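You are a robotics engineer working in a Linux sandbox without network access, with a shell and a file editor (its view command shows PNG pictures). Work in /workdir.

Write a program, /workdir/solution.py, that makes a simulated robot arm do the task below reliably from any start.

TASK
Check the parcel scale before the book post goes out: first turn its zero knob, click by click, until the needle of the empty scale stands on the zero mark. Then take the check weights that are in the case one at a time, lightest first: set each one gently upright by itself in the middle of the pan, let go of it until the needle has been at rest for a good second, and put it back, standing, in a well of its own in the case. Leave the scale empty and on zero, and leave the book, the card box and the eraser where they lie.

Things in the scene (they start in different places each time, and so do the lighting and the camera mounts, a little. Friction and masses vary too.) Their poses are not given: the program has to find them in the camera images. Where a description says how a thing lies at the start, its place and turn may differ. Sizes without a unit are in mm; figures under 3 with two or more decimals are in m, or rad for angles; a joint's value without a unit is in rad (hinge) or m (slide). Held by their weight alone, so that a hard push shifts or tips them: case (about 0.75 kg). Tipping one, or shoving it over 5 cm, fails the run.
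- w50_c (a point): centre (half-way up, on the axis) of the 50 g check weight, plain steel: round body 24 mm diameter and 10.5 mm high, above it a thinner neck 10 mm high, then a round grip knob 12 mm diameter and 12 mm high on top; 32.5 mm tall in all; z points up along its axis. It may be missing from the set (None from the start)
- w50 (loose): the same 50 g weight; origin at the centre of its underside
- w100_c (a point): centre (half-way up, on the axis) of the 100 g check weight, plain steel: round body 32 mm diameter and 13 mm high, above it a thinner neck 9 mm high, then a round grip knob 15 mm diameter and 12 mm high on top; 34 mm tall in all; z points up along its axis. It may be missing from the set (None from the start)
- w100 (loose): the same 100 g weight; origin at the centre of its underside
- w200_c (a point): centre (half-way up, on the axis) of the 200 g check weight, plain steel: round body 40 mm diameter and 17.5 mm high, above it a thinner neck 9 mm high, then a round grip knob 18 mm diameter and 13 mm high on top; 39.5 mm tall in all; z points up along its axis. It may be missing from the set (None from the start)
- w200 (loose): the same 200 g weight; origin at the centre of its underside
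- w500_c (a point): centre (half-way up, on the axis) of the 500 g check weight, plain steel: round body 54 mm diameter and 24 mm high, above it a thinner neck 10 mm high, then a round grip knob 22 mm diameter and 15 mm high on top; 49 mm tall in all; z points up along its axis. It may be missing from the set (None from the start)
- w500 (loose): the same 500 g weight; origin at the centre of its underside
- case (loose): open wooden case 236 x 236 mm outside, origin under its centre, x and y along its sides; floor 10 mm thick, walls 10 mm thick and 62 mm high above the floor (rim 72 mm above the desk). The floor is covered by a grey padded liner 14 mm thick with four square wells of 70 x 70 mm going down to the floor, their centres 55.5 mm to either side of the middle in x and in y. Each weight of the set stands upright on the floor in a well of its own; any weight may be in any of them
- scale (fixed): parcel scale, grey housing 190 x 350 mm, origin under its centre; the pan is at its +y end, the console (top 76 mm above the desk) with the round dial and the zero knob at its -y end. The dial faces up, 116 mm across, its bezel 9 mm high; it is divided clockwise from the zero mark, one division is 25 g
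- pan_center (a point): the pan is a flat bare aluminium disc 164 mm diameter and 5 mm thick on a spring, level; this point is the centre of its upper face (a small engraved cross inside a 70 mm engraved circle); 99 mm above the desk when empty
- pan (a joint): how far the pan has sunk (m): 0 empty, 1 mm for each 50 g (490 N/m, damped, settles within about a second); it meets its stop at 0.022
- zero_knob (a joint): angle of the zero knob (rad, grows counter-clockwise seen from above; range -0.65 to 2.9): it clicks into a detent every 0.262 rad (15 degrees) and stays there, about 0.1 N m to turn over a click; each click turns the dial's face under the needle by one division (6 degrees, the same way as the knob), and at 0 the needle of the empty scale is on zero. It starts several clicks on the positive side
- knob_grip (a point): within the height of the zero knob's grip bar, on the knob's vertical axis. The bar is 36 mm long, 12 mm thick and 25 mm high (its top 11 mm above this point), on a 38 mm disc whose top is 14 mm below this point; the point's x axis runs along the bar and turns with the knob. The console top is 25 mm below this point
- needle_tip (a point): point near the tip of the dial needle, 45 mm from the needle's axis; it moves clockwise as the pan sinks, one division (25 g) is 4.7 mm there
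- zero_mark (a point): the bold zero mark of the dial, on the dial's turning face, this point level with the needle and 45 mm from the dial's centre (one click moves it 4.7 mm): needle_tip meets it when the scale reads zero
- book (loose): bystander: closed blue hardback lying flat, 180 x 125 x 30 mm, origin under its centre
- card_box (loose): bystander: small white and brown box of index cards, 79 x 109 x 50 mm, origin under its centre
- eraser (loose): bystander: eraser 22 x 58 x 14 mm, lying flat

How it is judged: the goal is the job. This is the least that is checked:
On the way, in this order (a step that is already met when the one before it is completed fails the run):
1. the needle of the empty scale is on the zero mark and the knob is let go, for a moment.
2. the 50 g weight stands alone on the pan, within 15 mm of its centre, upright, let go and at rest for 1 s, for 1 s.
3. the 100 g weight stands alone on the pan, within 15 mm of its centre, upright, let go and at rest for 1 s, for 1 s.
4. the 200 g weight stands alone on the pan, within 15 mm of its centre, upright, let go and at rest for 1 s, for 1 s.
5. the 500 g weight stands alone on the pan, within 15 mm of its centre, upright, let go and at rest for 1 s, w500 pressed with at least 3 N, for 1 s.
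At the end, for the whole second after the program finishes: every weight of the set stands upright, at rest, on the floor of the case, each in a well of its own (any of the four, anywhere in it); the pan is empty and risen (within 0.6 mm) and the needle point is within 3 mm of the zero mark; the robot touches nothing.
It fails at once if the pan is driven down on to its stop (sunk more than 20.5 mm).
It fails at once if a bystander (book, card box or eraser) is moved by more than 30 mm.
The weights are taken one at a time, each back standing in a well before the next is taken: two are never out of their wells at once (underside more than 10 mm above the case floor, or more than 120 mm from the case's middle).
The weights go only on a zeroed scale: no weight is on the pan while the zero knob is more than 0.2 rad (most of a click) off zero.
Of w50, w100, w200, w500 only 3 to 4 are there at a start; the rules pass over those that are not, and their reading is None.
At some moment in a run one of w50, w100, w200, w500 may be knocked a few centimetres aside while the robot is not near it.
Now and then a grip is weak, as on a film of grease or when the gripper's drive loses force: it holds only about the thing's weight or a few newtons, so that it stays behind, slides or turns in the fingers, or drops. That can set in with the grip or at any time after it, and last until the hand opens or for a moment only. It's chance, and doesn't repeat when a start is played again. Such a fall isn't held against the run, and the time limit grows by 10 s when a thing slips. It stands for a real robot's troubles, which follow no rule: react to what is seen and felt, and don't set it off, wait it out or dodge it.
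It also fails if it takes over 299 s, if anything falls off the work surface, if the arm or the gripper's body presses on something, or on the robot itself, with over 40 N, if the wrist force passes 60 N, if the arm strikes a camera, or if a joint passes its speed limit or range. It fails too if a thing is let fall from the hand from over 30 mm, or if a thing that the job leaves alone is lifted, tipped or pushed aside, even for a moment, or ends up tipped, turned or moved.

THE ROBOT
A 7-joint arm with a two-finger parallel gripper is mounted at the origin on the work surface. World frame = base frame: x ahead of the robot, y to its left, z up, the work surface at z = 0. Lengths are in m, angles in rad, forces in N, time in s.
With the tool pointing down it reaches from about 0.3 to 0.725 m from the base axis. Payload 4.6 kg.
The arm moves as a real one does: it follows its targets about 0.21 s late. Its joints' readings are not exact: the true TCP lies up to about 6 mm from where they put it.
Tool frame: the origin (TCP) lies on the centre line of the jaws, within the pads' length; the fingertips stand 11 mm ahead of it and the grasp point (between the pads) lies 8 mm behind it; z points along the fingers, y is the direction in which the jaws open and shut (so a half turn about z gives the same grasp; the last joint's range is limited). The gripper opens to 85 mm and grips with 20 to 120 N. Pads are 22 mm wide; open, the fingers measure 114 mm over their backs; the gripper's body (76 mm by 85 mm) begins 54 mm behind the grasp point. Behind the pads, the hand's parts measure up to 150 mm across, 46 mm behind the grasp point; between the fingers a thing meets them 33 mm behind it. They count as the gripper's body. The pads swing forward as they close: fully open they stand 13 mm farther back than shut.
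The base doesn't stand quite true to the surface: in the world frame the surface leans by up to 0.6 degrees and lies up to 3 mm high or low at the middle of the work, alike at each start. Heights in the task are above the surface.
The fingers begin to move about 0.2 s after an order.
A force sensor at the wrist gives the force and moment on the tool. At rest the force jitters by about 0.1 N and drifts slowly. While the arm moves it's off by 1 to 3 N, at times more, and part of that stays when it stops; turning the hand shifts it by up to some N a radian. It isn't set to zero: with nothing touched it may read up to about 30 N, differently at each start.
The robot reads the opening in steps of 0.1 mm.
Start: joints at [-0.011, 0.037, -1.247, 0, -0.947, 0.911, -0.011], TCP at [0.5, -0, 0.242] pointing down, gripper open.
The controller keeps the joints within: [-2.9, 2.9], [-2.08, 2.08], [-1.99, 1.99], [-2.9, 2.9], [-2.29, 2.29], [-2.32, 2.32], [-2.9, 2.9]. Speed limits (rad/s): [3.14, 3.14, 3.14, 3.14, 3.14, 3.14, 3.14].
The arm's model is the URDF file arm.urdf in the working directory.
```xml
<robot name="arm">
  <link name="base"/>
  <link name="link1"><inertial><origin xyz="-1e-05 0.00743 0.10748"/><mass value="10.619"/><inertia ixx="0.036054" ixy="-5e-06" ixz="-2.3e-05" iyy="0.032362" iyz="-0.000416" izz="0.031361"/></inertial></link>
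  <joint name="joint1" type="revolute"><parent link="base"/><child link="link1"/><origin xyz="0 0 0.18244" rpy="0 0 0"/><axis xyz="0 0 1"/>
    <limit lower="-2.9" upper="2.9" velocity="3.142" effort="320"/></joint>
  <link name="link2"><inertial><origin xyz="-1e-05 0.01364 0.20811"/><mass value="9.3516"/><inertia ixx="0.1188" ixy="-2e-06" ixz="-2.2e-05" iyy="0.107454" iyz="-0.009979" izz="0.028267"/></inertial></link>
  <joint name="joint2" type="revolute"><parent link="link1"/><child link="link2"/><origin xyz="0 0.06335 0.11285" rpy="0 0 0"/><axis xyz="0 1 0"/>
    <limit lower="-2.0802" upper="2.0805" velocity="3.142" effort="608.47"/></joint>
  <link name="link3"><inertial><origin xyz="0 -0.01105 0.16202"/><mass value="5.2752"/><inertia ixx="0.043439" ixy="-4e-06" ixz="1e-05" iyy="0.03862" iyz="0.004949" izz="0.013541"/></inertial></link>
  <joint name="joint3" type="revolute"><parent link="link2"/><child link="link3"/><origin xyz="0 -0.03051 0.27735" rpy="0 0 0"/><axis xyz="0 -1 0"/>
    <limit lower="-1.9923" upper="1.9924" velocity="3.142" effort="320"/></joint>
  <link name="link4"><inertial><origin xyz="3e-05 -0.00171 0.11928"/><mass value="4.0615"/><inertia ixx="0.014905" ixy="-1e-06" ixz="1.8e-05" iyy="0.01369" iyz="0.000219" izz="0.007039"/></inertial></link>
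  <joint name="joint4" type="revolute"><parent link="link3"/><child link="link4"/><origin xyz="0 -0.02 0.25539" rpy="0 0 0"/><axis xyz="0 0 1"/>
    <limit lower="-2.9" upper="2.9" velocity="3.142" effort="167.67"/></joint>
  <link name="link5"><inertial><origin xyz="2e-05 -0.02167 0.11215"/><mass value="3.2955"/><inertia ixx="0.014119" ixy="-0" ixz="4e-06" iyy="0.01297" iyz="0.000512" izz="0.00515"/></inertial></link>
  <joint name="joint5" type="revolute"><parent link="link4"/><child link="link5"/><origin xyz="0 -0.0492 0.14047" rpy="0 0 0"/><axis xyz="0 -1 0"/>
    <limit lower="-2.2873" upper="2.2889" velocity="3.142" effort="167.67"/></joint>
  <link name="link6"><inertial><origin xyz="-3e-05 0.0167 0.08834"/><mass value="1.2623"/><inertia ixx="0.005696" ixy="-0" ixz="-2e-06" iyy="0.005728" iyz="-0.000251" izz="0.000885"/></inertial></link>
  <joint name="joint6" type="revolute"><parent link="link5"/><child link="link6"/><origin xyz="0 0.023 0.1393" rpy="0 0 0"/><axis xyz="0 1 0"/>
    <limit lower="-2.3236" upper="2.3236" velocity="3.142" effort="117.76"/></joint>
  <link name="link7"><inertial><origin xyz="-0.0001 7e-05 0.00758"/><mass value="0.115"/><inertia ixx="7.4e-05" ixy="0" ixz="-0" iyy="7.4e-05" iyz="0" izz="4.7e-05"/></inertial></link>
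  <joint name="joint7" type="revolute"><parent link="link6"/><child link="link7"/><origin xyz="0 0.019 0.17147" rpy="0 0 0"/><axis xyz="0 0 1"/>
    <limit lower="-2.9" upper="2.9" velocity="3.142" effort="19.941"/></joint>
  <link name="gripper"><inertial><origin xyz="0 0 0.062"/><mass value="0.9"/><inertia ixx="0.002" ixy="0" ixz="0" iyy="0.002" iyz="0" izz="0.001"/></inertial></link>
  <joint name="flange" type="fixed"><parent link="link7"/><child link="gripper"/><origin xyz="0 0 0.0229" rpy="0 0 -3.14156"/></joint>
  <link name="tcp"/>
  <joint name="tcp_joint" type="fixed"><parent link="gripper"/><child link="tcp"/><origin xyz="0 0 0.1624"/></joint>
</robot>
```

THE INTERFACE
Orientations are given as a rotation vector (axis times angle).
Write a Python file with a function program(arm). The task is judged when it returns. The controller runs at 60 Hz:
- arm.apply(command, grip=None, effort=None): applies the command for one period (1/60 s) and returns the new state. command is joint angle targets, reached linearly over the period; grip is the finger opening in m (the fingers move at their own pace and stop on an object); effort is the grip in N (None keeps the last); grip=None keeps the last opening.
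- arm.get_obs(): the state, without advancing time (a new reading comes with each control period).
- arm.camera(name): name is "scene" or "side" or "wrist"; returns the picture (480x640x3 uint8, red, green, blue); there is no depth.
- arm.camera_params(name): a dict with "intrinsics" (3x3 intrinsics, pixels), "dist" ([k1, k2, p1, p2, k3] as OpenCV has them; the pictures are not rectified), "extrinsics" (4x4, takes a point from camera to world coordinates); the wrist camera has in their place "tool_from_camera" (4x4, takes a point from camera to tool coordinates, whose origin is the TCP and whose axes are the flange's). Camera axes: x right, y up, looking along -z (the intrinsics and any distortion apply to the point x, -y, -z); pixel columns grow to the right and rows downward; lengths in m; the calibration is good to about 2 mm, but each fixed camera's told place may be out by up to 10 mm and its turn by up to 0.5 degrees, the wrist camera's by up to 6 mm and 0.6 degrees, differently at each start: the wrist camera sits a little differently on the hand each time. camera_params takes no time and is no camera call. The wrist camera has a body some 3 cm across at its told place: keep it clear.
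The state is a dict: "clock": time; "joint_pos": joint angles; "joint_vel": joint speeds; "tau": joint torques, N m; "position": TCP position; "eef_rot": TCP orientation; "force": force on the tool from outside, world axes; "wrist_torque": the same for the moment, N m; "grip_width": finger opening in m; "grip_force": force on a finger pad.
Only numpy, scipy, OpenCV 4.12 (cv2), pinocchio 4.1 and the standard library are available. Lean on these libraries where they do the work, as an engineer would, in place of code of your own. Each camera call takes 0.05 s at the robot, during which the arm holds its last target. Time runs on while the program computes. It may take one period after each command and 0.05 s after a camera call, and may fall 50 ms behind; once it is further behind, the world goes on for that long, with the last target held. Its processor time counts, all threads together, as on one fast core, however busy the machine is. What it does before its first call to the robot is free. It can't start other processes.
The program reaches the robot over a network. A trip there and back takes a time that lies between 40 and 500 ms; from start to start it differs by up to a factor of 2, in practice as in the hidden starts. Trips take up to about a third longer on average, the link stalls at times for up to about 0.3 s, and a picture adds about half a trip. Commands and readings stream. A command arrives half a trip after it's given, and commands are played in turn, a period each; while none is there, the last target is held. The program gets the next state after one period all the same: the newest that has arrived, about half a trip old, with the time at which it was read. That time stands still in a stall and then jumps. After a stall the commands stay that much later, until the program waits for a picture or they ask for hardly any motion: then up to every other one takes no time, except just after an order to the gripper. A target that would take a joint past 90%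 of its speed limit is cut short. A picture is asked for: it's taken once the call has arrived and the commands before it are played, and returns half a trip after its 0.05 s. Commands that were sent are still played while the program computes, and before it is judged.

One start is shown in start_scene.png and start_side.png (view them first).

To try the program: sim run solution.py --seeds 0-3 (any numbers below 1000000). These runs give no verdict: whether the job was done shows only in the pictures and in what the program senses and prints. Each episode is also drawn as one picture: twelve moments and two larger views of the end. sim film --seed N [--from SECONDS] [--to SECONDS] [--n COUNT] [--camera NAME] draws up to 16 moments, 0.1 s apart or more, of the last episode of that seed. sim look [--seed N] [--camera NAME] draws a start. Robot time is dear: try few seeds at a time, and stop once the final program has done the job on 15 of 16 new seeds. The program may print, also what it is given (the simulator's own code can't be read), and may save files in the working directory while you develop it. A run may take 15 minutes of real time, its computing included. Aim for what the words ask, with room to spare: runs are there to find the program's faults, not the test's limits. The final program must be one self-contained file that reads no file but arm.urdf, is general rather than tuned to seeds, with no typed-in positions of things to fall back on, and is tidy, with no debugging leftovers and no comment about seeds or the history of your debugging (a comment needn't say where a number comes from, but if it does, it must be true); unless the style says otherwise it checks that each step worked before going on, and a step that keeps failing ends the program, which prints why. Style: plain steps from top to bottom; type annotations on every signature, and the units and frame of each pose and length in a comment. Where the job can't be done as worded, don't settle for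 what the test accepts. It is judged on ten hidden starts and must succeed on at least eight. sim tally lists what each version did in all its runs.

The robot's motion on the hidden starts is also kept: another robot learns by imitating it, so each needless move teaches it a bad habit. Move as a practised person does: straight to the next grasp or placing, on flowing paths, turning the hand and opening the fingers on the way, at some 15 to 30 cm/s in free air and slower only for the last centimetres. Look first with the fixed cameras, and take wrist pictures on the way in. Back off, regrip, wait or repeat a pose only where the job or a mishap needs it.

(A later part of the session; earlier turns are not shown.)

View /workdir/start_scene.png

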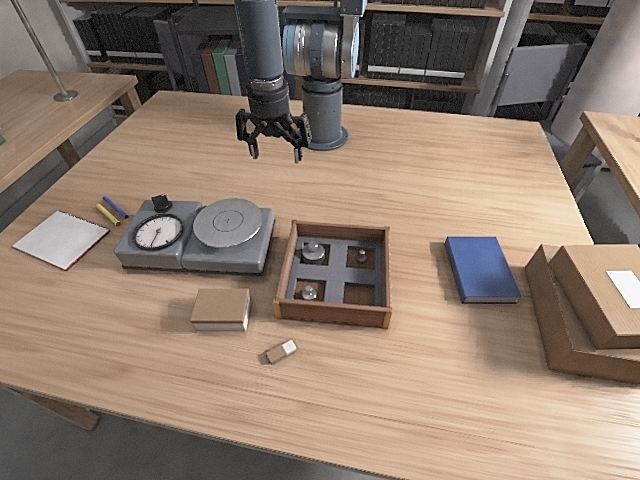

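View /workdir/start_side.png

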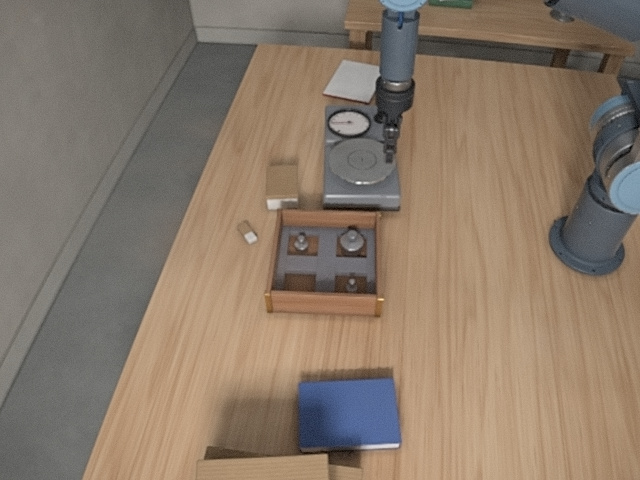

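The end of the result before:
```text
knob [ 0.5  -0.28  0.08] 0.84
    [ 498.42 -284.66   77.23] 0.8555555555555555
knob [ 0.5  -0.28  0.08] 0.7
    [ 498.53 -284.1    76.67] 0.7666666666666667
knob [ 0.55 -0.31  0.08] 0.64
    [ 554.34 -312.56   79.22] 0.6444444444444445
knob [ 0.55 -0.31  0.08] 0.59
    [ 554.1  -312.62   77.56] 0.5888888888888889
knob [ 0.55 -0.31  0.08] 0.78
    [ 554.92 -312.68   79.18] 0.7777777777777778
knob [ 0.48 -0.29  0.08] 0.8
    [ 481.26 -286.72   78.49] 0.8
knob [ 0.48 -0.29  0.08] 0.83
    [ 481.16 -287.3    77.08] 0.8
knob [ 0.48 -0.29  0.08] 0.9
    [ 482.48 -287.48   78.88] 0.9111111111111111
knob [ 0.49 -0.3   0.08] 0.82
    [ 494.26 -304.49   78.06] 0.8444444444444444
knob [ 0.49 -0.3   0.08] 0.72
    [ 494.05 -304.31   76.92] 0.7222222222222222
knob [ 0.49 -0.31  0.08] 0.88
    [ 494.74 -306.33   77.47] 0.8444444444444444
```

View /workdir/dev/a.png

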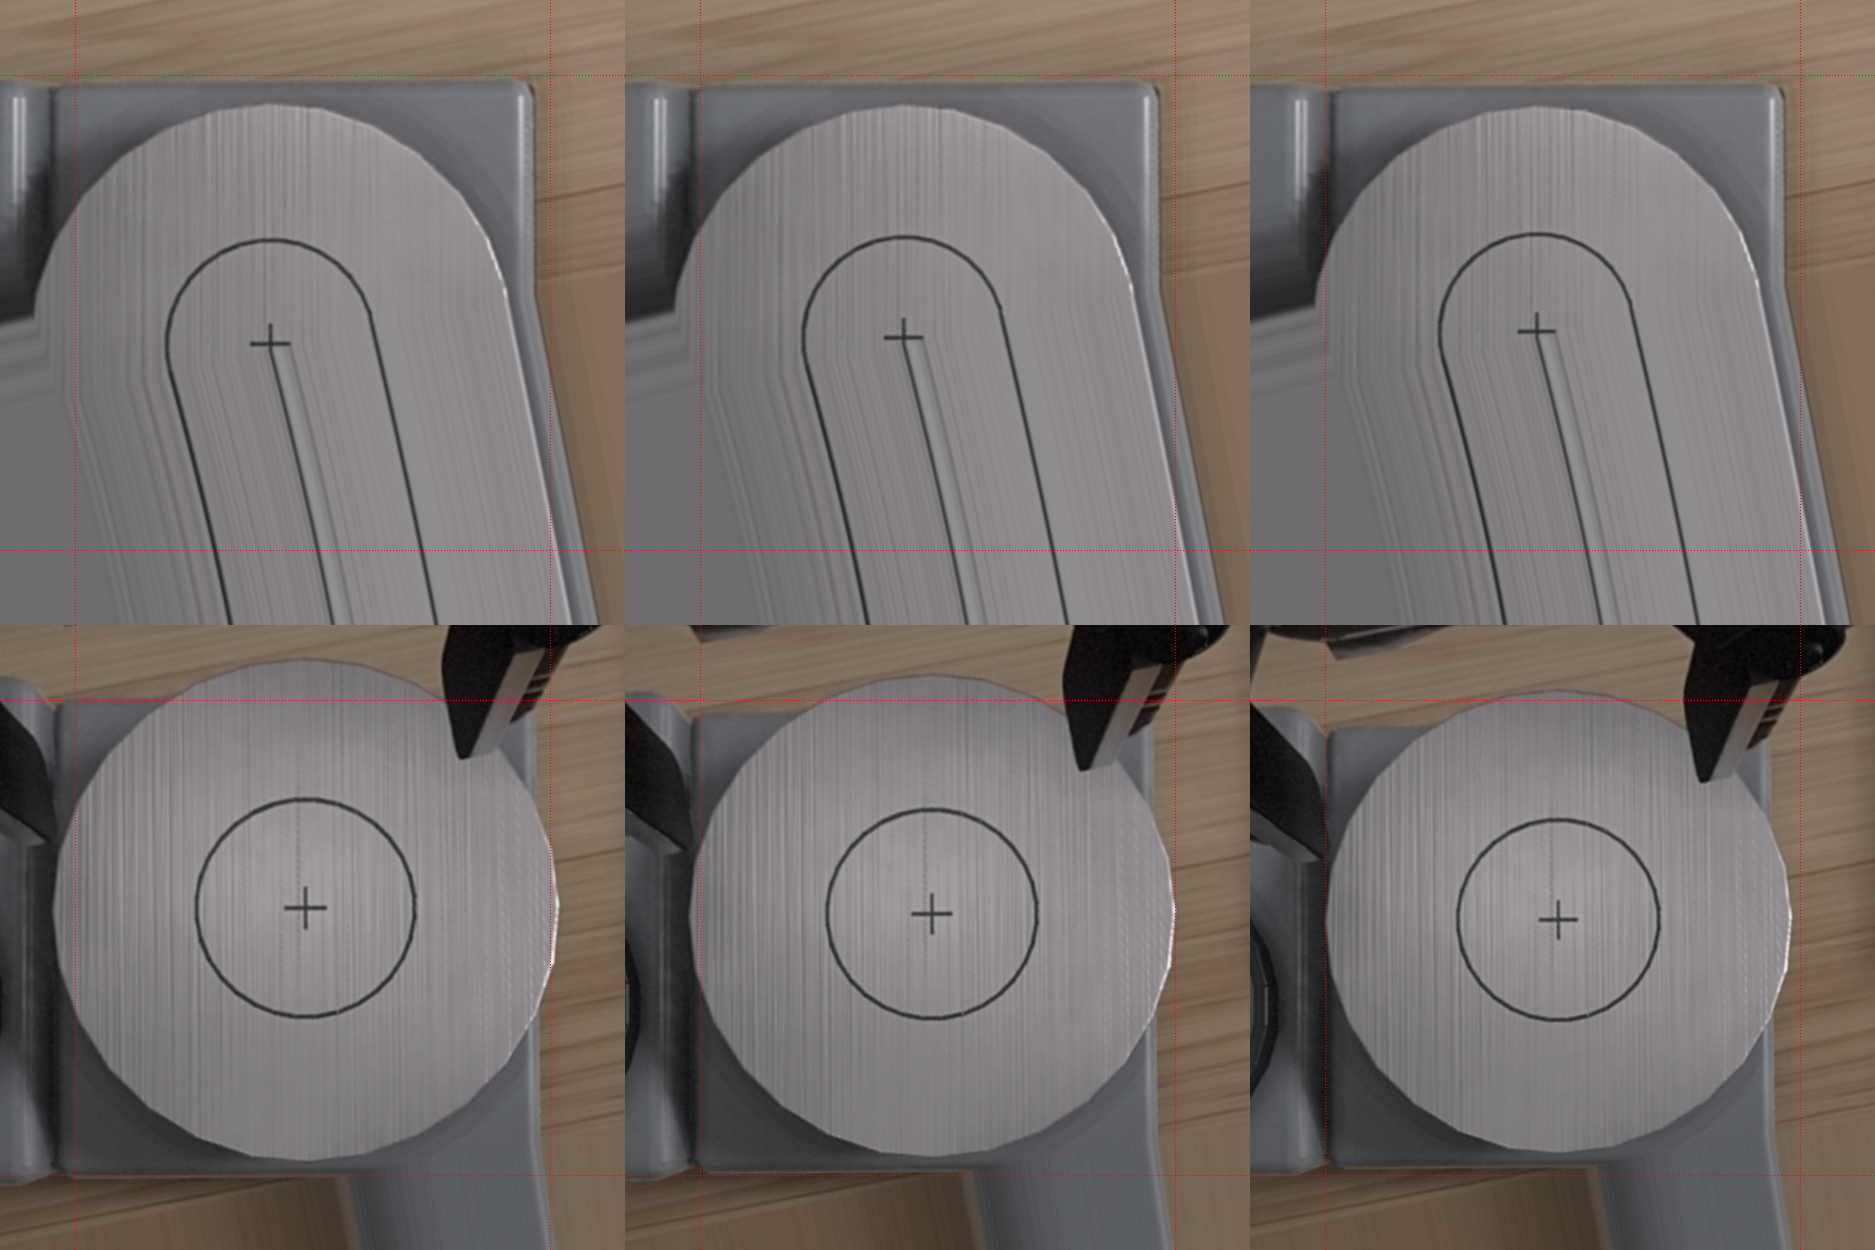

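```bash
cd /workdir; cp solution.py dev/v1.py; python3 - <<'E'
s=open('solution.py').read()
# ---- constants
a=s.index('# The scale: heights');b=s.index('class Failure')
s=s[:a]+'''# The scale's shape, in m: heights above the desk, radii, and the housing's extent in the scale's
# own axes, counted from the pan's centre.
DECK_Z, CONSOLE_Z, FACE_Z, COLLAR_Z, NEEDLE_Z = 0.050, 0.076, 0.078, 0.079, 0.082
BEZEL_Z, DISC_Z, PAN_Z, BAR_Z = 0.085, 0.087, 0.099, 0.112
COLLAR_RADIUS, PAN_RING_RADIUS, FACE_RADIUS, BEZEL_RADIUS, PAN_RADIUS = 0.0231, 0.035, 0.053, 0.058, 0.082
HOUSING_HALF_X, HOUSING_Y, CONSOLE_Y = 0.095, (-0.26, 0.09), -0.1
BAR_THICKNESS = 0.012  # m, the zero knob's grip bar
CLICK, DIVISION = np.radians(15), np.radians(6)  # one click, at the knob and on the dial
GRAMS_PER_DIVISION, SINK_PER_GRAM = 25, 0.001 / 50  # g, m

# The case's shape, in m: lengths in its own frame, heights above its floor.
FLOOR_Z = 0.010  # the floor above the desk
LINER_TOP, RIM_TOP = 0.014, 0.062
WELL_HALF, CASE_INNER, CASE_OUTER = 0.035, 0.108, 0.118
WELLS = 0.0555 * np.array([(1, 1), (1, -1), (-1, -1), (-1, 1)])

# The hand's shape, in m in the tool frame.
TIP = 0.011  # the shut fingertips, ahead of the TCP
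FINGER_BACK = ((0.011, 0.0145, TIP), (0.014, 0.033, TIP - 0.048))  # an edge; y is from the pad's face
BODY_CORNER = (0.038, 0.065, TIP - 0.073)

# The square of desk (m) that the fixed cameras search; it covers the arm's reach ahead.
REACH_CENTRE, REACH_HALF = np.array([0.5, 0.0]), 0.5

RATE = 60  # control periods a second
FAST, MEDIUM, SLOW, GENTLE = 0.27, 0.15, 0.06, 0.03  # m/s
BLEND = 0.4  # s over which a path's starts, stops and corners are rounded
WRIST_TURN = 2.82  # rad, how far the hand may turn from the arm's own heading
GRIP_FORCE = 20.0  # N
YIELD = np.array([1e-4, 1e-4, 0.2e-4])  # m/s along x, y, z for each N felt while turning the knob
SLIDE = 0.017  # m, the farthest a weight can slide down the pads and still be held
REST = 2.0  # s for which the needle must stand still
TRIES = 5


'''+s[b:]
s=s.replace('''says why."""

''','''says why."""


class Lost(Exception):
    """A weight is not where it should be; `place` (xy) is where to search for it."""

    def __init__(self, place: Array) -> None:
        super().__init__()
        self.place = place[:2]

''',1)
s=s.replace('''    """How well the outline lies on edges of the picture (0 to 1) after each shift (N x 3, m)."""''','''    """How well the outline lies on edges of the picture (up to 1) after each shift (N x 3, m)."""''')
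s=s.replace("    return (np.clip((across - along) / 20, 0, 1) * in_picture(pixels)).mean(1)","    return ((across - along) / (np.abs(across) + along + faint) * in_picture(pixels)).mean(1)")
s=s.replace("outline: Outline, shifts: Array) -> Array:","outline: Outline, shifts: Array,\n                faint: float = 15.0) -> Array:").replace('''after each shift (N x 3, m)."""''','''after each shift (N x 3, m).
    An edge whose contrast is `faint` counts half."""''')
s=s.replace('''nil on grey things
''','''nil on grey things
        self.colour = cv2.GaussianBlur(cv2.merge([self.light, 0.7 * self.warmth]), (0, 0), 1)
''')
s=s.replace('''The point of the console (xyz) on the zero knob's axis, from the dark collar around it.''','''The centre (xyz) of the dark collar on which the zero knob stands, near the xy place.''').replace("np.r_[near, CONSOLE_Z]","np.r_[near, COLLAR_Z]").replace("abs(centre[2] - CONSOLE_Z)","abs(centre[2] - COLLAR_Z)").replace("knob[2] - CONSOLE_Z","knob[2] - COLLAR_Z")
s=s.replace('''    print("knob", centre.round(4), round(share, 2))\n''','')
a=s.index('def weight_outline');b=s.index('# ---------------------------------------------------------------- the robot')
s=s[:a]+'''def weight_outline(weight: Weight, base: Array) -> Outline:
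    """The rims of a standing weight's body and grip knob; `base` is its underside's centre."""
    return join(circle(base + (0, 0, weight.body_top), weight.body_radius, 32),
                circle(base + (0, 0, weight.knob_top), weight.knob_radius, 20))


def find_weight(view: View, weight: Weight, bases: Array) -> tuple[Array, float]:
    """Where the weight stands, of the places given for its underside's centre (N x 3), and how
    well the picture agrees (up to 1)."""
    def scores(places: Array) -> Array:
        middle = places.mean(0)
        return edge_scores(view, view.colour, weight_outline(weight, middle), places - middle, 3.0)

    best = bases[np.concatenate([scores(part) for part in np.array_split(bases, len(bases) // 3000 + 1)]).argmax()]
    around = best + at_height(grid(0.0015, 0.00025).reshape(-1, 2), 0)
    return around[scores(around).argmax()], float(scores(around).max())


def find_weights(view: View, case: Case) -> dict[Weight, tuple[int, Array]]:
    """The well of each weight that stands in one, and its underside's centre (xyz)."""
    found = [[find_weight(view, weight, case.room(well, weight)) for well in range(4)]
             for weight in WEIGHTS]
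    pairs = zip(*linear_sum_assignment([[score for _, score in row] for row in found], maximize=True))
    print(np.array([[score for _, score in row] for row in found]).round(2).tolist())
    return {WEIGHTS[i]: (well, found[i][well][0]) for i, well in pairs if found[i][well][1] > 0.45}


@dataclass
class Desk:
    """What is known of the things on the desk."""
    dial: Array  # xyz of the desk under the dial, as the scene camera places it
    pan: Array  # xyz of the empty pan's centre
    scale_yaw: float  # heading of the scale's x axis, along which the empty scale's needle points
    case: Case
    wells: dict[Weight, int]  # each weight's own well
    bases: dict[Weight, Array]  # xyz of each weight's underside's centre, as last known

    def loaded_pan(self, weight: Weight) -> Array:
        """The pan's centre (xyz) with the weight on it."""
        return self.pan - (0, 0, weight.grams * SINK_PER_GRAM)

    def height(self, xy: Array, weight: Weight) -> Array:
        """The height (m) of the topmost surface at the xy places, leaving out that weight."""
        local = np.abs(turned(xy - self.case.centre[:2], -self.case.yaw))
        across, well = local.max(-1), np.abs(local - WELLS[0]).max(-1)
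        z = self.case.centre[2] + np.select(
            [well < WELL_HALF, across < CASE_INNER, across < CASE_OUTER], [0, LINER_TOP, RIM_TOP], -FLOOR_Z)
        x, y = np.moveaxis(turned(xy - self.pan[:2], -self.scale_yaw), -1, 0)
        housing = (np.abs(x) < HOUSING_HALF_X) & (HOUSING_Y[0] < y) & (y < HOUSING_Y[1])
        z = np.where(housing, self.pan[2] - PAN_Z + np.where(y < CONSOLE_Y, BEZEL_Z, DECK_Z), z)
        z = np.where(np.hypot(x, y) < PAN_RADIUS, self.pan[2], z)
        for other, base in self.bases.items():
            if other != weight:
                off = np.linalg.norm(xy - base[:2], axis=-1)
                z = np.select([off < other.knob_radius, off < other.body_radius],
                              [base[2] + other.knob_top, base[2] + other.body_top], z)
        return z

    def standing_places(self, weight: Weight, near: Array, half: float, step: float) -> Array:
        """Where the weight's underside's centre could be (N x 3), within `half` of the xy place."""
        xy = near[:2] + grid(half, step).reshape(-1, 2)
        for other, base in self.bases.items():
            if other != weight:
                xy = xy[np.linalg.norm(xy - base[:2], axis=1) > other.body_radius]
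        z = self.height(xy, weight)
        return at_height(xy, np.where(z == self.pan[2], self.loaded_pan(weight)[2], z))


'''+s[b:]
s=s.replace("import least_squares","import least_squares, linear_sum_assignment")
s=s.replace('''    def local(self, points: Array) -> Array:
        """World points in the case's frame, with heights above its floor."""
        offsets = points - self.centre
        return at_height(turned(offsets[..., :2], -self.yaw), offsets[..., 2])
''','''    def room(self, index: int, weight: Weight) -> Array:
        """Where in the well the weight's underside's centre can be (N x 3)."""
        offsets = grid(WELL_HALF - weight.body_radius + 0.003, 0.0012).reshape(-1, 2)
        return self.well(index) + at_height(turned(offsets, self.yaw), 0)

    def holds(self, index: int, base: Array) -> bool:
        """Whether a weight with its underside's centre at `base` stands on that well's floor."""
        offset = base - self.well(index)
        return bool(np.abs(turned(offset[:2], -self.yaw)).max() < WELL_HALF and offset[2] < 0.005)
''').replace('''    def well(self, index: int) -> Array:
''','''    def well(self, index: int) -> Array:
        """The middle of the well's floor (xyz)."""
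''')
a=s.index('# ---------------------------------------------------------------- the robot')
s=s[:a]+'''# ---------------------------------------------------------------- the robot

def tool_at(pose: Array) -> pin.SE3:
    """The tool frame of a hand pose."""
    return pin.SE3(pin.rpy.rpyToMatrix(np.pi, -pose[4], pose[3]), pose[:3].copy())


def raised(pose: Array, height: float) -> Array:
    return pose + (0, 0, height, 0, 0)


def at_least(pose: Array, z: float) -> Array:
    """The hand pose, raised to the height z if it is lower."""
    return raised(pose, max(z - pose[2], 0))


class Robot:
    """The arm, moved along smoothed straight legs between hand poses."""

    def __init__(self, arm: Any) -> None:
        self.arm = arm
        self.model = pin.buildModelFromUrdf("arm.urdf")
        self.data = self.model.createData()
        self.tcp = self.model.getFrameId("tcp")
        self.state = arm.get_obs()
        self.joints = np.array(self.state["joint_pos"])
        # The spare joint: joint 5 bends in step with the elbow, as it does at the start.
        self.posture = np.array([0, 0, -self.joints[4] / self.joints[2], 0, 1, 0, 0])
        axes = self.tool().rotation
        self.pose = np.r_[self.state["position"], np.arctan2(axes[1, 0], axes[0, 0]), 0]  # as commanded
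        params = arm.camera_params("wrist")
        self.mount = calibrate_wrist(View(arm.camera("wrist"), params, params["tool_from_camera"]),
                                     self.state["grip_width"])

    def tool(self) -> pin.SE3:
        """The tool frame as last read."""
        return pin.SE3(pin.exp3(np.array(self.state["eef_rot"])), np.array(self.state["position"]))

    def step(self, pose: Array) -> None:
        """Command a hand pose for one period."""
        joints = self.joints.copy()
        for _ in range(3):
            jacobian = pin.computeFrameJacobian(self.model, self.data, joints, self.tcp, pin.LOCAL)
            pin.framesForwardKinematics(self.model, self.data, joints)
            error = pin.log6(self.data.oMf[self.tcp].actInv(tool_at(pose))).vector
            joints += np.linalg.solve(np.vstack([jacobian, self.posture]),
                                      np.r_[error, -self.posture @ joints])
        if (np.abs(joints - self.joints).max() * RATE > 2.7
                or (np.abs(joints) > self.model.upperPositionLimit - 0.015).any()):
            raise Failure(f"the hand pose {pose.round(3)} is out of reach")
        self.pose, self.joints = pose, joints
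        self.state = self.arm.apply(joints)

    def path(self, legs: tuple[Leg, ...], turn_rate: float = 1.5) -> Array:
        """A hand pose for each period, passing along the legs without a halt."""
        path = [self.pose]
        for pose, speed in legs:
            change = pose - path[-1]
            seconds = max(np.linalg.norm(change[:3]) / speed, abs(change[3]) / turn_rate,
                          abs(change[4]) / 0.7)
            path.extend(np.linspace(path[-1], pose, round(seconds * RATE) + 1)[1:])
        path.append(legs[-1][0])
        window = np.hanning(int(BLEND * RATE) | 1)
        padded = np.pad(path, ((len(window) // 2,) * 2, (0, 0)), "edge")
        return ndimage.convolve1d(padded, window / window.sum(), axis=0, mode="nearest")[2:-2]

    def go(self, *legs: Leg, stop: Callable[[], bool] = lambda: False) -> bool:
        """Move along the legs. False if the move was stopped."""
        for pose in self.path(legs):
            self.step(pose)
            if stop():
                return False
        return True

    def lower(self, *legs: Leg, limit: float) -> bool:
        """Move down the legs. False if the hand met over `limit` (N) and stopped there."""
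        free = self.state["force"][2]
        if self.go(*legs, stop=lambda: self.state["force"][2] - free > limit):
            return True
        for pose in np.linspace(self.pose, at_least(self.pose, self.state["position"][2]), 6):
            self.step(pose)
        return False

    def wait(self, seconds: float, until: Callable[[], bool] = lambda: False) -> bool:
        """Hold the pose for the time, or until the condition is met (then True)."""
        for _ in range(round(seconds * RATE)):
            if until():
                return True
            self.step(self.pose)
        return until()

    def settle(self) -> None:
        """Let the arm catch up with its target."""
        self.wait(1.2, lambda: np.linalg.norm(self.state["position"] - self.pose[:3]) < 0.0015
                  and abs(self.state["joint_pos"][6] - self.joints[6]) < 0.01)

    def picture(self, name: str) -> tuple[Array, dict[str, Array]]:
        image = self.arm.camera(name)
        self.state = self.arm.get_obs()
        return image, self.arm.camera_params(name)

    def look_from(self, name: str) -> View:
        """A fixed camera's picture."""
        image, params = self.picture(name)
        return View(image, params, params["extrinsics"])

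    def look(self) -> View:
        """A wrist picture of the surroundings."""
        self.settle()
        before = self.tool()
        image, params = self.picture("wrist")
        return View(image, params, pin.SE3.Interpolate(before, self.tool(), 0.4).homogeneous @ self.mount)

    def look_in_hand(self) -> View:
        """A wrist picture of what is held, posed as if the arm had caught up with its target."""
        return View(*self.picture("wrist"), tool_at(self.pose).homogeneous @ self.mount)

    def fingers(self, opening: float) -> None:
        """Order the fingers to an opening (m) without waiting for them."""
        self.state = self.arm.apply(self.joints, opening, GRIP_FORCE)

    def holds(self, thickness: float) -> bool:
        return abs(self.state["grip_width"] - thickness) < 0.004

    def grips_firmly(self) -> bool:
        return self.state["grip_force"] > 0.4 * GRIP_FORCE

    def grasp(self, thickness: float) -> bool:
        """Shut the fingers. True if they hold something of that thickness (m)."""
        self.fingers(0.0)
        self.wait(1.5, lambda: self.grips_firmly() or self.state["grip_width"] < thickness / 2)
        self.wait(0.05)
        return self.holds(thickness)

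    def release(self, opening: float) -> None:
        """Open the fingers to `opening` (m) and wait until they have let go."""
        self.fingers(opening)
        if not self.wait(2.0, lambda: self.state["grip_width"] > opening - 0.008):
            raise Failure("the fingers do not open")


# ---------------------------------------------------------------- the zero knob

def clicks_off_zero(view: View, dial: Array) -> float:
    """How many clicks the knob has to turn clockwise to bring the zero mark under the needle."""
    return wrap(zero_heading(view, dial) - needle_heading(view, dial)) / DIVISION


def turn_knob(robot: Robot, near: Array, zero: float, clicks: float) -> None:
    """Turn the knob near the xy place clockwise by `clicks`, until its bar has the heading `zero`."""
    if zero + clicks * CLICK > np.arctan2(near[1], near[0]) + WRIST_TURN:
        zero -= np.pi
    bar, opening = zero + clicks * CLICK, BAR_THICKNESS + 0.033
    robot.fingers(opening)
    robot.go((np.r_[near, BAR_Z + 0.055, bar, 0], FAST))
    knob = find_knob(robot.look(), near)
    hold = np.r_[knob[:2], knob[2] - COLLAR_Z + DISC_Z + 0.008 + TIP, bar, 0]
    unloaded, give = np.array(robot.state["force"]), np.zeros(5)
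    if (robot.lower((raised(hold, 0.03), MEDIUM), (raised(hold, 0.012), MEDIUM), (hold, SLOW), limit=8)
            and robot.grasp(BAR_THICKNESS)):
        for pose in robot.path(((np.r_[hold[:3], zero, 0], SLOW),), turn_rate=3 * CLICK):
            force = robot.state["force"] - unloaded
            if np.linalg.norm(force) > 40:
                break
            give[:3] += YIELD * force / RATE  # the hand follows the knob's own axis
            robot.step(pose + give)
        robot.wait(0.15)
        print("give", (give*1e3).round(1), force.round(1), knob.round(4))
    robot.release(opening)


def zero_scale(robot: Robot, scene: View, dial: Array, pan_xy: Array) -> tuple[Array, float]:
    """Bring the needle on to the zero mark, and check it from above. Returns the pan's centre
    (xyz) and the needle's heading, as seen in that check."""
    knob = find_knob_roughly(scene, dial)
    needle, clicks = needle_heading(scene, dial), round(clicks_off_zero(scene, dial))
    lookout = np.r_[(dial[:2] + pan_xy) / 2 - 0.03 * heading(needle), 0.21, needle, 0]
    for _ in range(TRIES):
        print(f"Turning the zero knob by {clicks:.1f} clicks")
        turn_knob(robot, knob, needle, clicks)  # at zero its bar is parallel to the needle
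        robot.go((raised(robot.pose, 0.04), MEDIUM), (lookout, FAST))
        view = robot.look()
        pan = find_pan(view, pan_xy)
        near_dial = find_dial(view, dial[:2], 0.03, pan[2] - PAN_Z)
        needle, clicks = needle_heading(view, near_dial), clicks_off_zero(view, near_dial)
        print("off", round(clicks, 2), pan.round(4))
        if abs(clicks) < 0.3:
            return pan, needle
    raise Failure(f"the needle is still {clicks:.1f} divisions off zero")


# ---------------------------------------------------------------- the weights

def opening_for(weight: Weight) -> float:
    """The fingers' opening (m) with which they pass over the weight's knob."""
    return 2 * weight.knob_radius + 0.016


def grip_pose(weight: Weight, base: Array, yaw: float, lean: float) -> Array:
    """The hand pose that holds the knob of a weight whose underside's centre is `base`."""
    return np.r_[base[:2], base[2] + weight.knob_bottom - 0.002 + TIP, yaw, lean]


def choose_grip(robot: Robot, desk: Desk, weight: Weight, base: Array) -> Array:
    """The grip pose that keeps the open hand clear with the least turning and leaning."""
    finger = np.linspace(*FINGER_BACK, 12) + (0, opening_for(weight) / 2, 0)
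    hand = np.concatenate([np.vstack([finger, BODY_CORNER]) * (x, y, 1)
                           for x in (1, 0, -1) for y in (1, -1)])
    yaws = robot.pose[3] + np.radians(np.arange(-180, 181, 15))
    poses = np.array([grip_pose(weight, base, yaw, lean) for yaw in yaws[np.abs(yaws) < 1.9]
                      for lean in np.radians((0, 10, -10, 20, -20))])
    points = np.array([hand @ tool_at(pose).rotation.T + pose[:3] for pose in poses])
    cost = np.abs(poses[:, 3] - robot.pose[3]) + 2 * np.abs(poses[:, 4])
    for margin, penalty in ((0.0, 20), (0.002, 5), (0.004, 2)):  # m of room on every side
        around = points[:, :, None, :2] + margin * heading(desk.case.yaw + np.arange(4) * np.pi / 2)
        sunk = (desk.height(around, weight).max(-1) - points[..., 2]).max(-1)
        cost += penalty * (sunk > 0) * (1 + 50 * sunk)
    print("  grip", poses[cost.argmin()].round(3), cost.min().round(2))
    return poses[cost.argmin()]


def survey(robot: Robot, case: Case) -> tuple[Case, dict[Weight, tuple[int, Array]]]:
    """Look down on the whole case, with the jaws along one of its diagonals for the next grip."""
    yaw = robot.pose[3] + wrap(case.yaw + np.pi / 4 - robot.pose[3], np.pi / 2)
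    lookout = np.r_[case.centre[:2] - 0.012 * heading(yaw), 0.24, yaw, 0]
    robot.go((at_least(robot.pose, 0.09), FAST), (lookout, FAST))
    view = robot.look()
    case = find_case(view, case)
    return case, find_weights(view, case)


def search(robot: Robot, desk: Desk, weight: Weight, place: Array) -> Array:
    """Find a weight that has gone astray near the xy place; returns its underside's centre."""
    robot.fingers(0.085)
    for spot in (place, (desk.pan[:2] + desk.case.centre[:2]) / 2, desk.case.centre[:2], desk.pan[:2]):
        lookout = np.r_[spot - 0.012 * heading(robot.pose[3]), 0.24, robot.pose[3], 0]
        robot.go((at_least(robot.pose, 0.17), FAST), (lookout, FAST))
        base, score = find_weight(robot.look(), weight, desk.standing_places(weight, spot, 0.12, 0.0015))
        print("  search", spot.round(3), base.round(3), round(score, 2))
        if score > 0.45:
            return base
    raise Failure(f"the {weight.grams} g weight is not to be seen standing anywhere")


def reach_for(robot: Robot, desk: Desk, weight: Weight) -> None:
    """Bring the open fingers round the weight's knob, looking afresh on the way down."""
    base, well = desk.bases[weight], desk.wells[weight]
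    in_well = desk.case.holds(well, base)
    hover = np.r_[base[:2], base[2] + 0.1, choose_grip(robot, desk, weight, base)[3], 0]
    robot.fingers(opening_for(weight) + 0.012)
    if in_well:
        robot.go((at_least(robot.pose, 0.08), FAST), (hover, FAST))
    else:
        robot.go((at_least(robot.pose, 0.17), FAST), (at_least(hover, 0.15), FAST))
    view = robot.look()
    if in_well:
        desk.case = find_case(view, desk.case)
    places = desk.case.room(well, weight) if in_well else desk.standing_places(weight, base, 0.015, 0.001)
    base, score = find_weight(view, weight, places)
    print(weight.grams, base.round(4), (1e3*turned(base[:2]-desk.case.well(well)[:2],-desk.case.yaw)).round(1), round(score, 2))
    if score < 0.33:
        raise Lost(base)
    desk.bases[weight] = base
    hold = choose_grip(robot, desk, weight, base)
    robot.fingers(opening_for(weight))
    if not robot.lower((raised(hold, 0.055), FAST), (raised(hold, 0.015), MEDIUM), (hold, SLOW), limit=6):
        raise Lost(base)


def seen_in_hand(view: View, weight: Weight, base: Array, yaw: float, shifts: Array) -> Array:
    """How well the held weight's outline, where the fingers leave it in sight, agrees with the
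    picture after each shift (N x 3, m) from `base`."""
    points, tangents = weight_outline(weight, base)
    ahead = (points[:, :2] - base[:2]) @ heading(yaw) > 0.75 * weight.body_radius
    shown = ahead | (points[:, 2] > base[2] + weight.knob_bottom)
    return edge_scores(view, view.colour, (points[shown], tangents[shown]), shifts, 3.0)


def seat_in_hand(robot: Robot, weight: Weight, base: Array) -> Array:
    """Where the underside's centre of the weight just gripped is, from the TCP (world axes)."""
    shifts = at_height(turned(grid(0.004, 0.0002).reshape(-1, 2) * (1, 0.5), robot.pose[3]), 0)
    below = np.r_[robot.pose[:2], base[2]]
    scores = seen_in_hand(robot.look_in_hand(), weight, below, robot.pose[3], shifts)
    return below + shifts[scores.argmax()] - robot.pose[:3]


def slid_down(robot: Robot, weight: Weight, seat: Array) -> float:
    """How far (m) the held weight has slid down the pads from its `seat`."""
    slides = np.arange(-0.002, SLIDE, 0.00025)
    scores = seen_in_hand(robot.look_in_hand(), weight, robot.pose[:3] + seat, robot.pose[3],
                          np.outer(slides, (0, 0, -1)))
    print("  slide", (seat*1e3).round(1), round(1e3*slides[scores.argmax()],1), scores.max().round(2), scores[slides < 0.002].max().round(2), scores[slides > 0.004].max().round(2))
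    return float(slides[scores.argmax()]) if scores.max() > scores[slides < 0.002].max() + 0.08 else 0.0


def carrying_legs(desk: Desk, start: Array, goal: Array, offset: Array) -> list[Leg]:
    """The way of a held weight's underside from `start` to just above `goal`, over the case's
    rim and the pan, as legs for the hand, whose pose is `offset` from that underside."""
    clear, way = desk.pan[2] + 0.022, goal[:2] - start[:2]
    corner = way * min(0.03 / (np.linalg.norm(way) + 1e-6), 0.5)
    in_case = np.abs(turned(start[:2] - desk.case.centre[:2], -desk.case.yaw)).max() < CASE_INNER
    turn_off = clear - 0.03 if in_case else clear - 0.005
    places = [(start + (0, 0, 0.006), SLOW), (np.r_[start[:2], turn_off], FAST),
              (np.r_[start[:2] + corner, clear], FAST), (np.r_[goal[:2] - corner, clear], FAST),
              (np.r_[goal[:2], max(clear - 0.03, goal[2] + SLIDE)], FAST),
              (np.r_[goal[:2], min(clear - 0.03, goal[2] + 0.04)], FAST), (goal + (0, 0, SLIDE), MEDIUM)]
    if goal[2] + SLIDE > clear - 0.03:
        del places[5]
    return [(np.r_[place, 0, 0] + offset, speed) for place, speed in places]


def move_weight(robot: Robot, desk: Desk, weight: Weight, goal: Array) -> None:
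    """Grip the weight between the open fingers, stand it on `goal` (xyz) and let go."""
    start, hold, thickness = desk.bases[weight], robot.pose, 2 * weight.knob_radius
    offset = np.r_[0, 0, hold[2] - start[2], hold[3:]]

    def troubled() -> bool:
        """The weight has gone, or the grip is weak while it can still be put straight back."""
        over_start = np.linalg.norm(robot.pose[:2] - start[:2]) < 0.01
        return not robot.holds(thickness) or (over_start and not robot.grips_firmly())

    for _ in range(TRIES):
        if not robot.grasp(thickness):
            robot.release(opening_for(weight))
            raise Lost(start)
        seat = seat_in_hand(robot, weight, start)
        arrived = robot.go(*carrying_legs(desk, start, goal, offset), stop=troubled)
        rest = np.r_[goal, 0, 0] + offset if arrived else hold
        if not arrived and robot.holds(thickness):
            print(f"The grip on the {weight.grams} g weight is weak: setting it back")
            robot.go((at_least(rest, min(robot.pose[2], rest[2] + SLIDE)), MEDIUM))
        if robot.holds(thickness):
            rest = raised(rest, slid_down(robot, weight, seat) + 0.0003)
            robot.lower((raised(rest, min(0.006, robot.pose[2] - rest[2])), SLOW), (rest, GENTLE),
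                        limit=0.01 * weight.grams + 4)
        if not robot.holds(thickness):
            raise Lost(robot.state["position"])
        robot.settle()
        robot.release(opening_for(weight))
        if arrived:
            desk.bases[weight] = goal
            return
        robot.go((hold, SLOW))
    raise Failure(f"the grip on the {weight.grams} g weight stays weak")


def read_at_rest(robot: Robot, desk: Desk, rest: float) -> float:
    """Wait until the needle has stood still for `rest` (s); returns its reading in g."""
    start = since = robot.state["clock"]
    resting = np.inf
    while robot.state["clock"] < start + 12:
        robot.wait(0.25)
        needle = needle_heading(robot.look_from("scene"), desk.dial)
        grams = wrap(desk.scale_yaw - needle - 2) + 2
        grams *= GRAMS_PER_DIVISION / DIVISION
        if abs(grams - resting) > GRAMS_PER_DIVISION / 2:
            resting, since = grams, robot.state["clock"]
        if robot.state["clock"] - since >= rest:
            return grams
    raise Failure("the needle does not come to rest")


def weigh(robot: Robot, desk: Desk, weight: Weight) -> None:
    """Stand the weight in the middle of the pan and leave it alone until the needle rests."""
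    middle = desk.loaded_pan(weight)
    move_weight(robot, desk, weight, middle)
    robot.fingers(opening_for(weight) + 0.012)
    grams = read_at_rest(robot, desk, REST)
    base, score = find_weight(robot.look(), weight, desk.standing_places(weight, middle, 0.008, 0.001))
    print(f"The {weight.grams} g weight reads about {grams:.0f} g", (1e3*(base-middle)).round(1), round(score,2))
    if score < 0.22 or abs(grams - weight.grams) > GRAMS_PER_DIVISION + 0.25 * weight.grams:
        raise Lost(middle)
    hold = grip_pose(weight, base, *robot.pose[3:])
    if np.linalg.norm(hold - robot.pose) > 0.004:
        robot.go((hold, SLOW))


def handle(robot: Robot, desk: Desk, weight: Weight, weighed: bool) -> None:
    """Weigh the weight unless that is done, and stand it in its well, wherever it gets to."""
    for _ in range(TRIES):
        try:
            reach_for(robot, desk, weight)
            if not weighed:
                weigh(robot, desk, weight)
                weighed = True
            move_weight(robot, desk, weight, desk.case.well(desk.wells[weight]))
            return
        except Lost as lost:
            print(f"The {weight.grams} g weight has gone astray: searching for it")
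            desk.bases[weight] = search(robot, desk, weight, lost.place)
            if weighed and desk.case.holds(desk.wells[weight], desk.bases[weight]):
                return
    raise Failure(f"the {weight.grams} g weight keeps getting away")


def leave_tidy(robot: Robot, desk: Desk) -> None:
    """Check from above that each weight stands in its well, and that the scale is back on zero."""
    for _ in range(TRIES):
        desk.case, found = survey(robot, desk.case)
        desk.bases.update({weight: base for weight, (_, base) in found.items() if weight in desk.wells})
        strays = [weight for weight in desk.wells if weight not in found]
        if not strays:
            break
        desk.bases[strays[0]] = search(robot, desk, strays[0], desk.bases[strays[0]][:2])
        handle(robot, desk, strays[0], weighed=True)
    else:
        raise Failure("not every weight stands in a well")
    grams = read_at_rest(robot, desk, 0.0)
    if abs(grams) > GRAMS_PER_DIVISION:
        raise Failure(f"the scale reads {grams:.0f} g at the end")


# ---------------------------------------------------------------- the job

def check_scale(robot: Robot) -> None:
    # 1. Find the scale and the case with the fixed cameras.
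    scene = robot.look_from("scene")
    dial = find_dial(scene, REACH_CENTRE, REACH_HALF, 0.0)
    pan_xy = find_pan_roughly(scene, dial[:2], 0.2)
    case = find_case_roughly([scene, robot.look_from("side")])

    # 2. Zero the scale.
    pan, scale_yaw = zero_scale(robot, scene, dial, pan_xy)

    # 3. See which weights there are.
    case, found = survey(robot, case)
    if len(found) < 3:
        raise Failure(f"only {len(found)} weights can be seen in the case")
    desk = Desk(dial, pan, scale_yaw, case, {weight: well for weight, (well, _) in found.items()},
                {weight: base for weight, (_, base) in found.items()})

    # 4. Weigh each, lightest first, and put it back.
    for weight in sorted(found, key=lambda weight: weight.grams):
        handle(robot, desk, weight, weighed=False)

    # 5. Draw back and check the result.
    leave_tidy(robot, desk)


def program(arm: Any) -> None:
    try:
        check_scale(Robot(arm))
        print("Done: the scale is empty and on zero, and the weights are back in the case")
    except Failure as failure:
        print(f"Stopped: {failure}")
'''
open('solution.py','w').write(s)
E
python3 dev/t7.py; cat > dev/t14.py <<'E'
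from t8 import *
for s in range(16):
    d=load(f's{s}'); im,p=d['wrist']; T=calibrate_wrist(View(im,p,p['tool_from_camera']),d['obs']['grip_width']); print((T-p['tool_from_camera'])[:3,3]*1e3,end='')
print()
for s in range(1,8):
    V=views(load(f'c{s}')); case=find_case_roughly([V[1][2],V[2][2]]); k=find_knob_roughly(V[1][2],find_dial(V[1][2],REACH_CENTRE,REACH_HALF,0)); print(find_knob(V[3][2],k)*1e3)
    for n,o,v in V[3:]:
        if n=='wrist' and o['position'][2]>0.23 and o['position'][1]>0.1:
            t=time.time();case=find_case(v,case); f=find_weights(v,case); print(s,{w.grams:int(x[0]) for w,x in f.items()},time.time()-t)
E
python3 dev/t14.py
```

```text
(0.5, -0.28, 0.11, 2.0, 0) [-0.52  0.32 -1.21  0.   -0.92  0.69 -2.52]
(0.72, 0.3, 0.04, 0.8, 0) [ 0.39  1.12 -0.4  -0.   -0.31  1.31 -0.41]
(0.36, 0.15, 0.04, -0.8, 0.3) [ 0.76 -0.12 -1.84 -0.3  -1.4   0.03  1.61]
(0.7, 0.25, 0.04, 0, -0.3) the hand pose [ 0.66  0.24  0.04 -0.1  -0.22] is out of reach [ 0.29  1.03 -0.53  0.09 -0.4   1.38  0.41]
(0.65, 0.3, 0.24, 0, 0) [ 0.42  0.8  -0.47 -0.   -0.36  1.51  0.42]
(0.5, -0.28, 0.11, -3, 0) [-0.52  0.32 -1.21  0.   -0.92  0.69  2.48]
0.5 [-0.01  0.21 -1.46 -0.   -1.11  0.36 -0.01] [ 0.5  -0.    0.04]
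0.53 [-0.01  0.29 -1.38 -0.   -1.05  0.43 -0.01] [0.53 0.   0.04]
0.56 [-0.01  0.37 -1.29 -0.   -0.98  0.5  -0.01] [0.56 0.   0.04]
0.59 [-0.01  0.45 -1.21 -0.   -0.92  0.57 -0.01] [0.59 0.   0.04]
0.62 [-0.01  0.53 -1.11 -0.   -0.84  0.66 -0.01] [0.62 0.   0.04]
0.65 [-0.01  0.62 -1.01 -0.   -0.77  0.75 -0.01] [0.65 0.   0.04]
0.68 [-0.01  0.71 -0.9  -0.   -0.69  0.84 -0.01] [0.68 0.   0.04]
0.71 [-0.01  0.81 -0.78 -0.   -0.6   0.95 -0.01] [ 0.71 -0.    0.04]
0.74 [-0.01  0.92 -0.65 -0.   -0.49  1.08 -0.01] [ 0.74 -0.    0.04]
0.77 [-0.01  1.06 -0.48 -0.   -0.36  1.24 -0.01] [ 0.77 -0.    0.04]
0.8 [-0.01  1.29 -0.2  -0.   -0.15  1.51 -0.01] [0.8  0.   0.04]
[ 3.5  -1.16  2.59][2.67 4.26 1.77][ 4.61 -1.31  0.2 ][-0.18 -0.01  3.36][-1.    0.57 -3.83][-4.15 -1.79 -1.53][ 0.42 -1.49  5.08][0.33 2.24 2.37][1.65 1.53 2.09][ 0.21 -2.44  2.53][ 3.66  4.28 -2.05][ 4.79 -1.99 -1.01][-1.63  0.57  4.69][ 0.39 -3.2   3.54][ 2.88 -1.16  1.8 ][-0.56  5.63  4.45]
[ 555.45 -313.     82.91]
[[0.52, 0.4, 0.63, 0.38], [0.31, 0.76, 0.4, 0.37], [0.31, 0.4, 0.33, 0.73], [0.79, 0.32, 0.32, 0.36]]
1 {50: 2, 100: 1, 200: 3, 500: 0} 0.14615082740783691
[[0.58, 0.47, 0.66, 0.35], [0.37, 0.8, 0.36, 0.35], [0.27, 0.4, 0.3, 0.73], [0.81, 0.31, 0.35, 0.39]]
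1 {50: 2, 100: 1, 200: 3, 500: 0} 0.14032745361328125
[ 482.97 -286.72   82.8 ]
[[0.37, 0.37, 0.43, 0.74], [0.35, 0.65, 0.36, 0.41], [0.74, 0.34, 0.35, 0.29], [0.37, 0.26, 0.71, 0.33]]
2 {50: 3, 100: 1, 200: 0, 500: 2} 0.1673417091369629
[[0.38, 0.38, 0.42, 0.72], [0.38, 0.66, 0.36, 0.42], [0.72, 0.35, 0.36, 0.29], [0.36, 0.3, 0.71, 0.33]]
2 {50: 3, 100: 1, 200: 0, 500: 2} 0.1624457836151123
[ 494.95 -305.85   81.14]
[[0.45, 0.41, 0.6, 0.36], [0.29, 0.68, 0.35, 0.38], [0.32, 0.35, 0.31, 0.76], [0.74, 0.29, 0.25, 0.36]]
3 {50: 2, 100: 1, 200: 3, 500: 0} 0.15224766731262207
[[0.44, 0.35, 0.6, 0.33], [0.28, 0.7, 0.35, 0.4], [0.34, 0.35, 0.28, 0.79], [0.76, 0.33, 0.35, 0.33]]
3 {50: 2, 100: 1, 200: 3, 500: 0} 0.1531829833984375
[ 518.98 -276.72   80.83]
[[0.76, 0.4, 0.18, 0.52], [0.48, 0.4, 0.22, 0.79], [0.37, 0.7, 0.19, 0.4], [0.3, 0.31, 0.23, 0.29]]
4 {50: 0, 100: 3, 200: 1} 0.15351414680480957
[[0.75, 0.39, 0.18, 0.42], [0.41, 0.39, 0.19, 0.77], [0.32, 0.63, 0.22, 0.43], [0.28, 0.3, 0.21, 0.26]]
4 {50: 0, 100: 3, 200: 1} 0.15172457695007324
[ 516.37 -265.04   80.12]
[[0.51, 0.35, 0.32, 0.47], [0.35, 0.36, 0.66, 0.35], [0.24, 0.66, 0.37, 0.36], [0.39, 0.35, 0.33, 0.73]]
5 {50: 0, 100: 2, 200: 1, 500: 3} 0.15835213661193848
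[ 510.21 -293.95   82.52]
[[0.33, 0.67, 0.21, 0.41], [0.31, 0.38, 0.28, 0.39], [0.66, 0.26, 0.28, 0.32], [0.41, 0.39, 0.29, 0.67]]
6 {50: 1, 200: 0, 500: 3} 0.15227055549621582
[[0.35, 0.64, 0.2, 0.38], [0.35, 0.29, 0.28, 0.36], [0.63, 0.24, 0.26, 0.29], [0.38, 0.27, 0.3, 0.67]]
6 {50: 1, 200: 0, 500: 3} 0.14774560928344727
[ 487.26 -299.91   81.98]
[[0.23, 0.38, 0.3, 0.44], [0.22, 0.66, 0.41, 0.32], [0.21, 0.35, 0.74, 0.34], [0.21, 0.32, 0.39, 0.69]]
7 {100: 1, 200: 2, 500: 3} 0.15068435668945312
[[0.21, 0.38, 0.29, 0.46], [0.2, 0.68, 0.38, 0.32], [0.23, 0.34, 0.74, 0.32], [0.22, 0.33, 0.35, 0.73]]
7 {100: 1, 200: 2, 500: 3} 0.15130615234375
```

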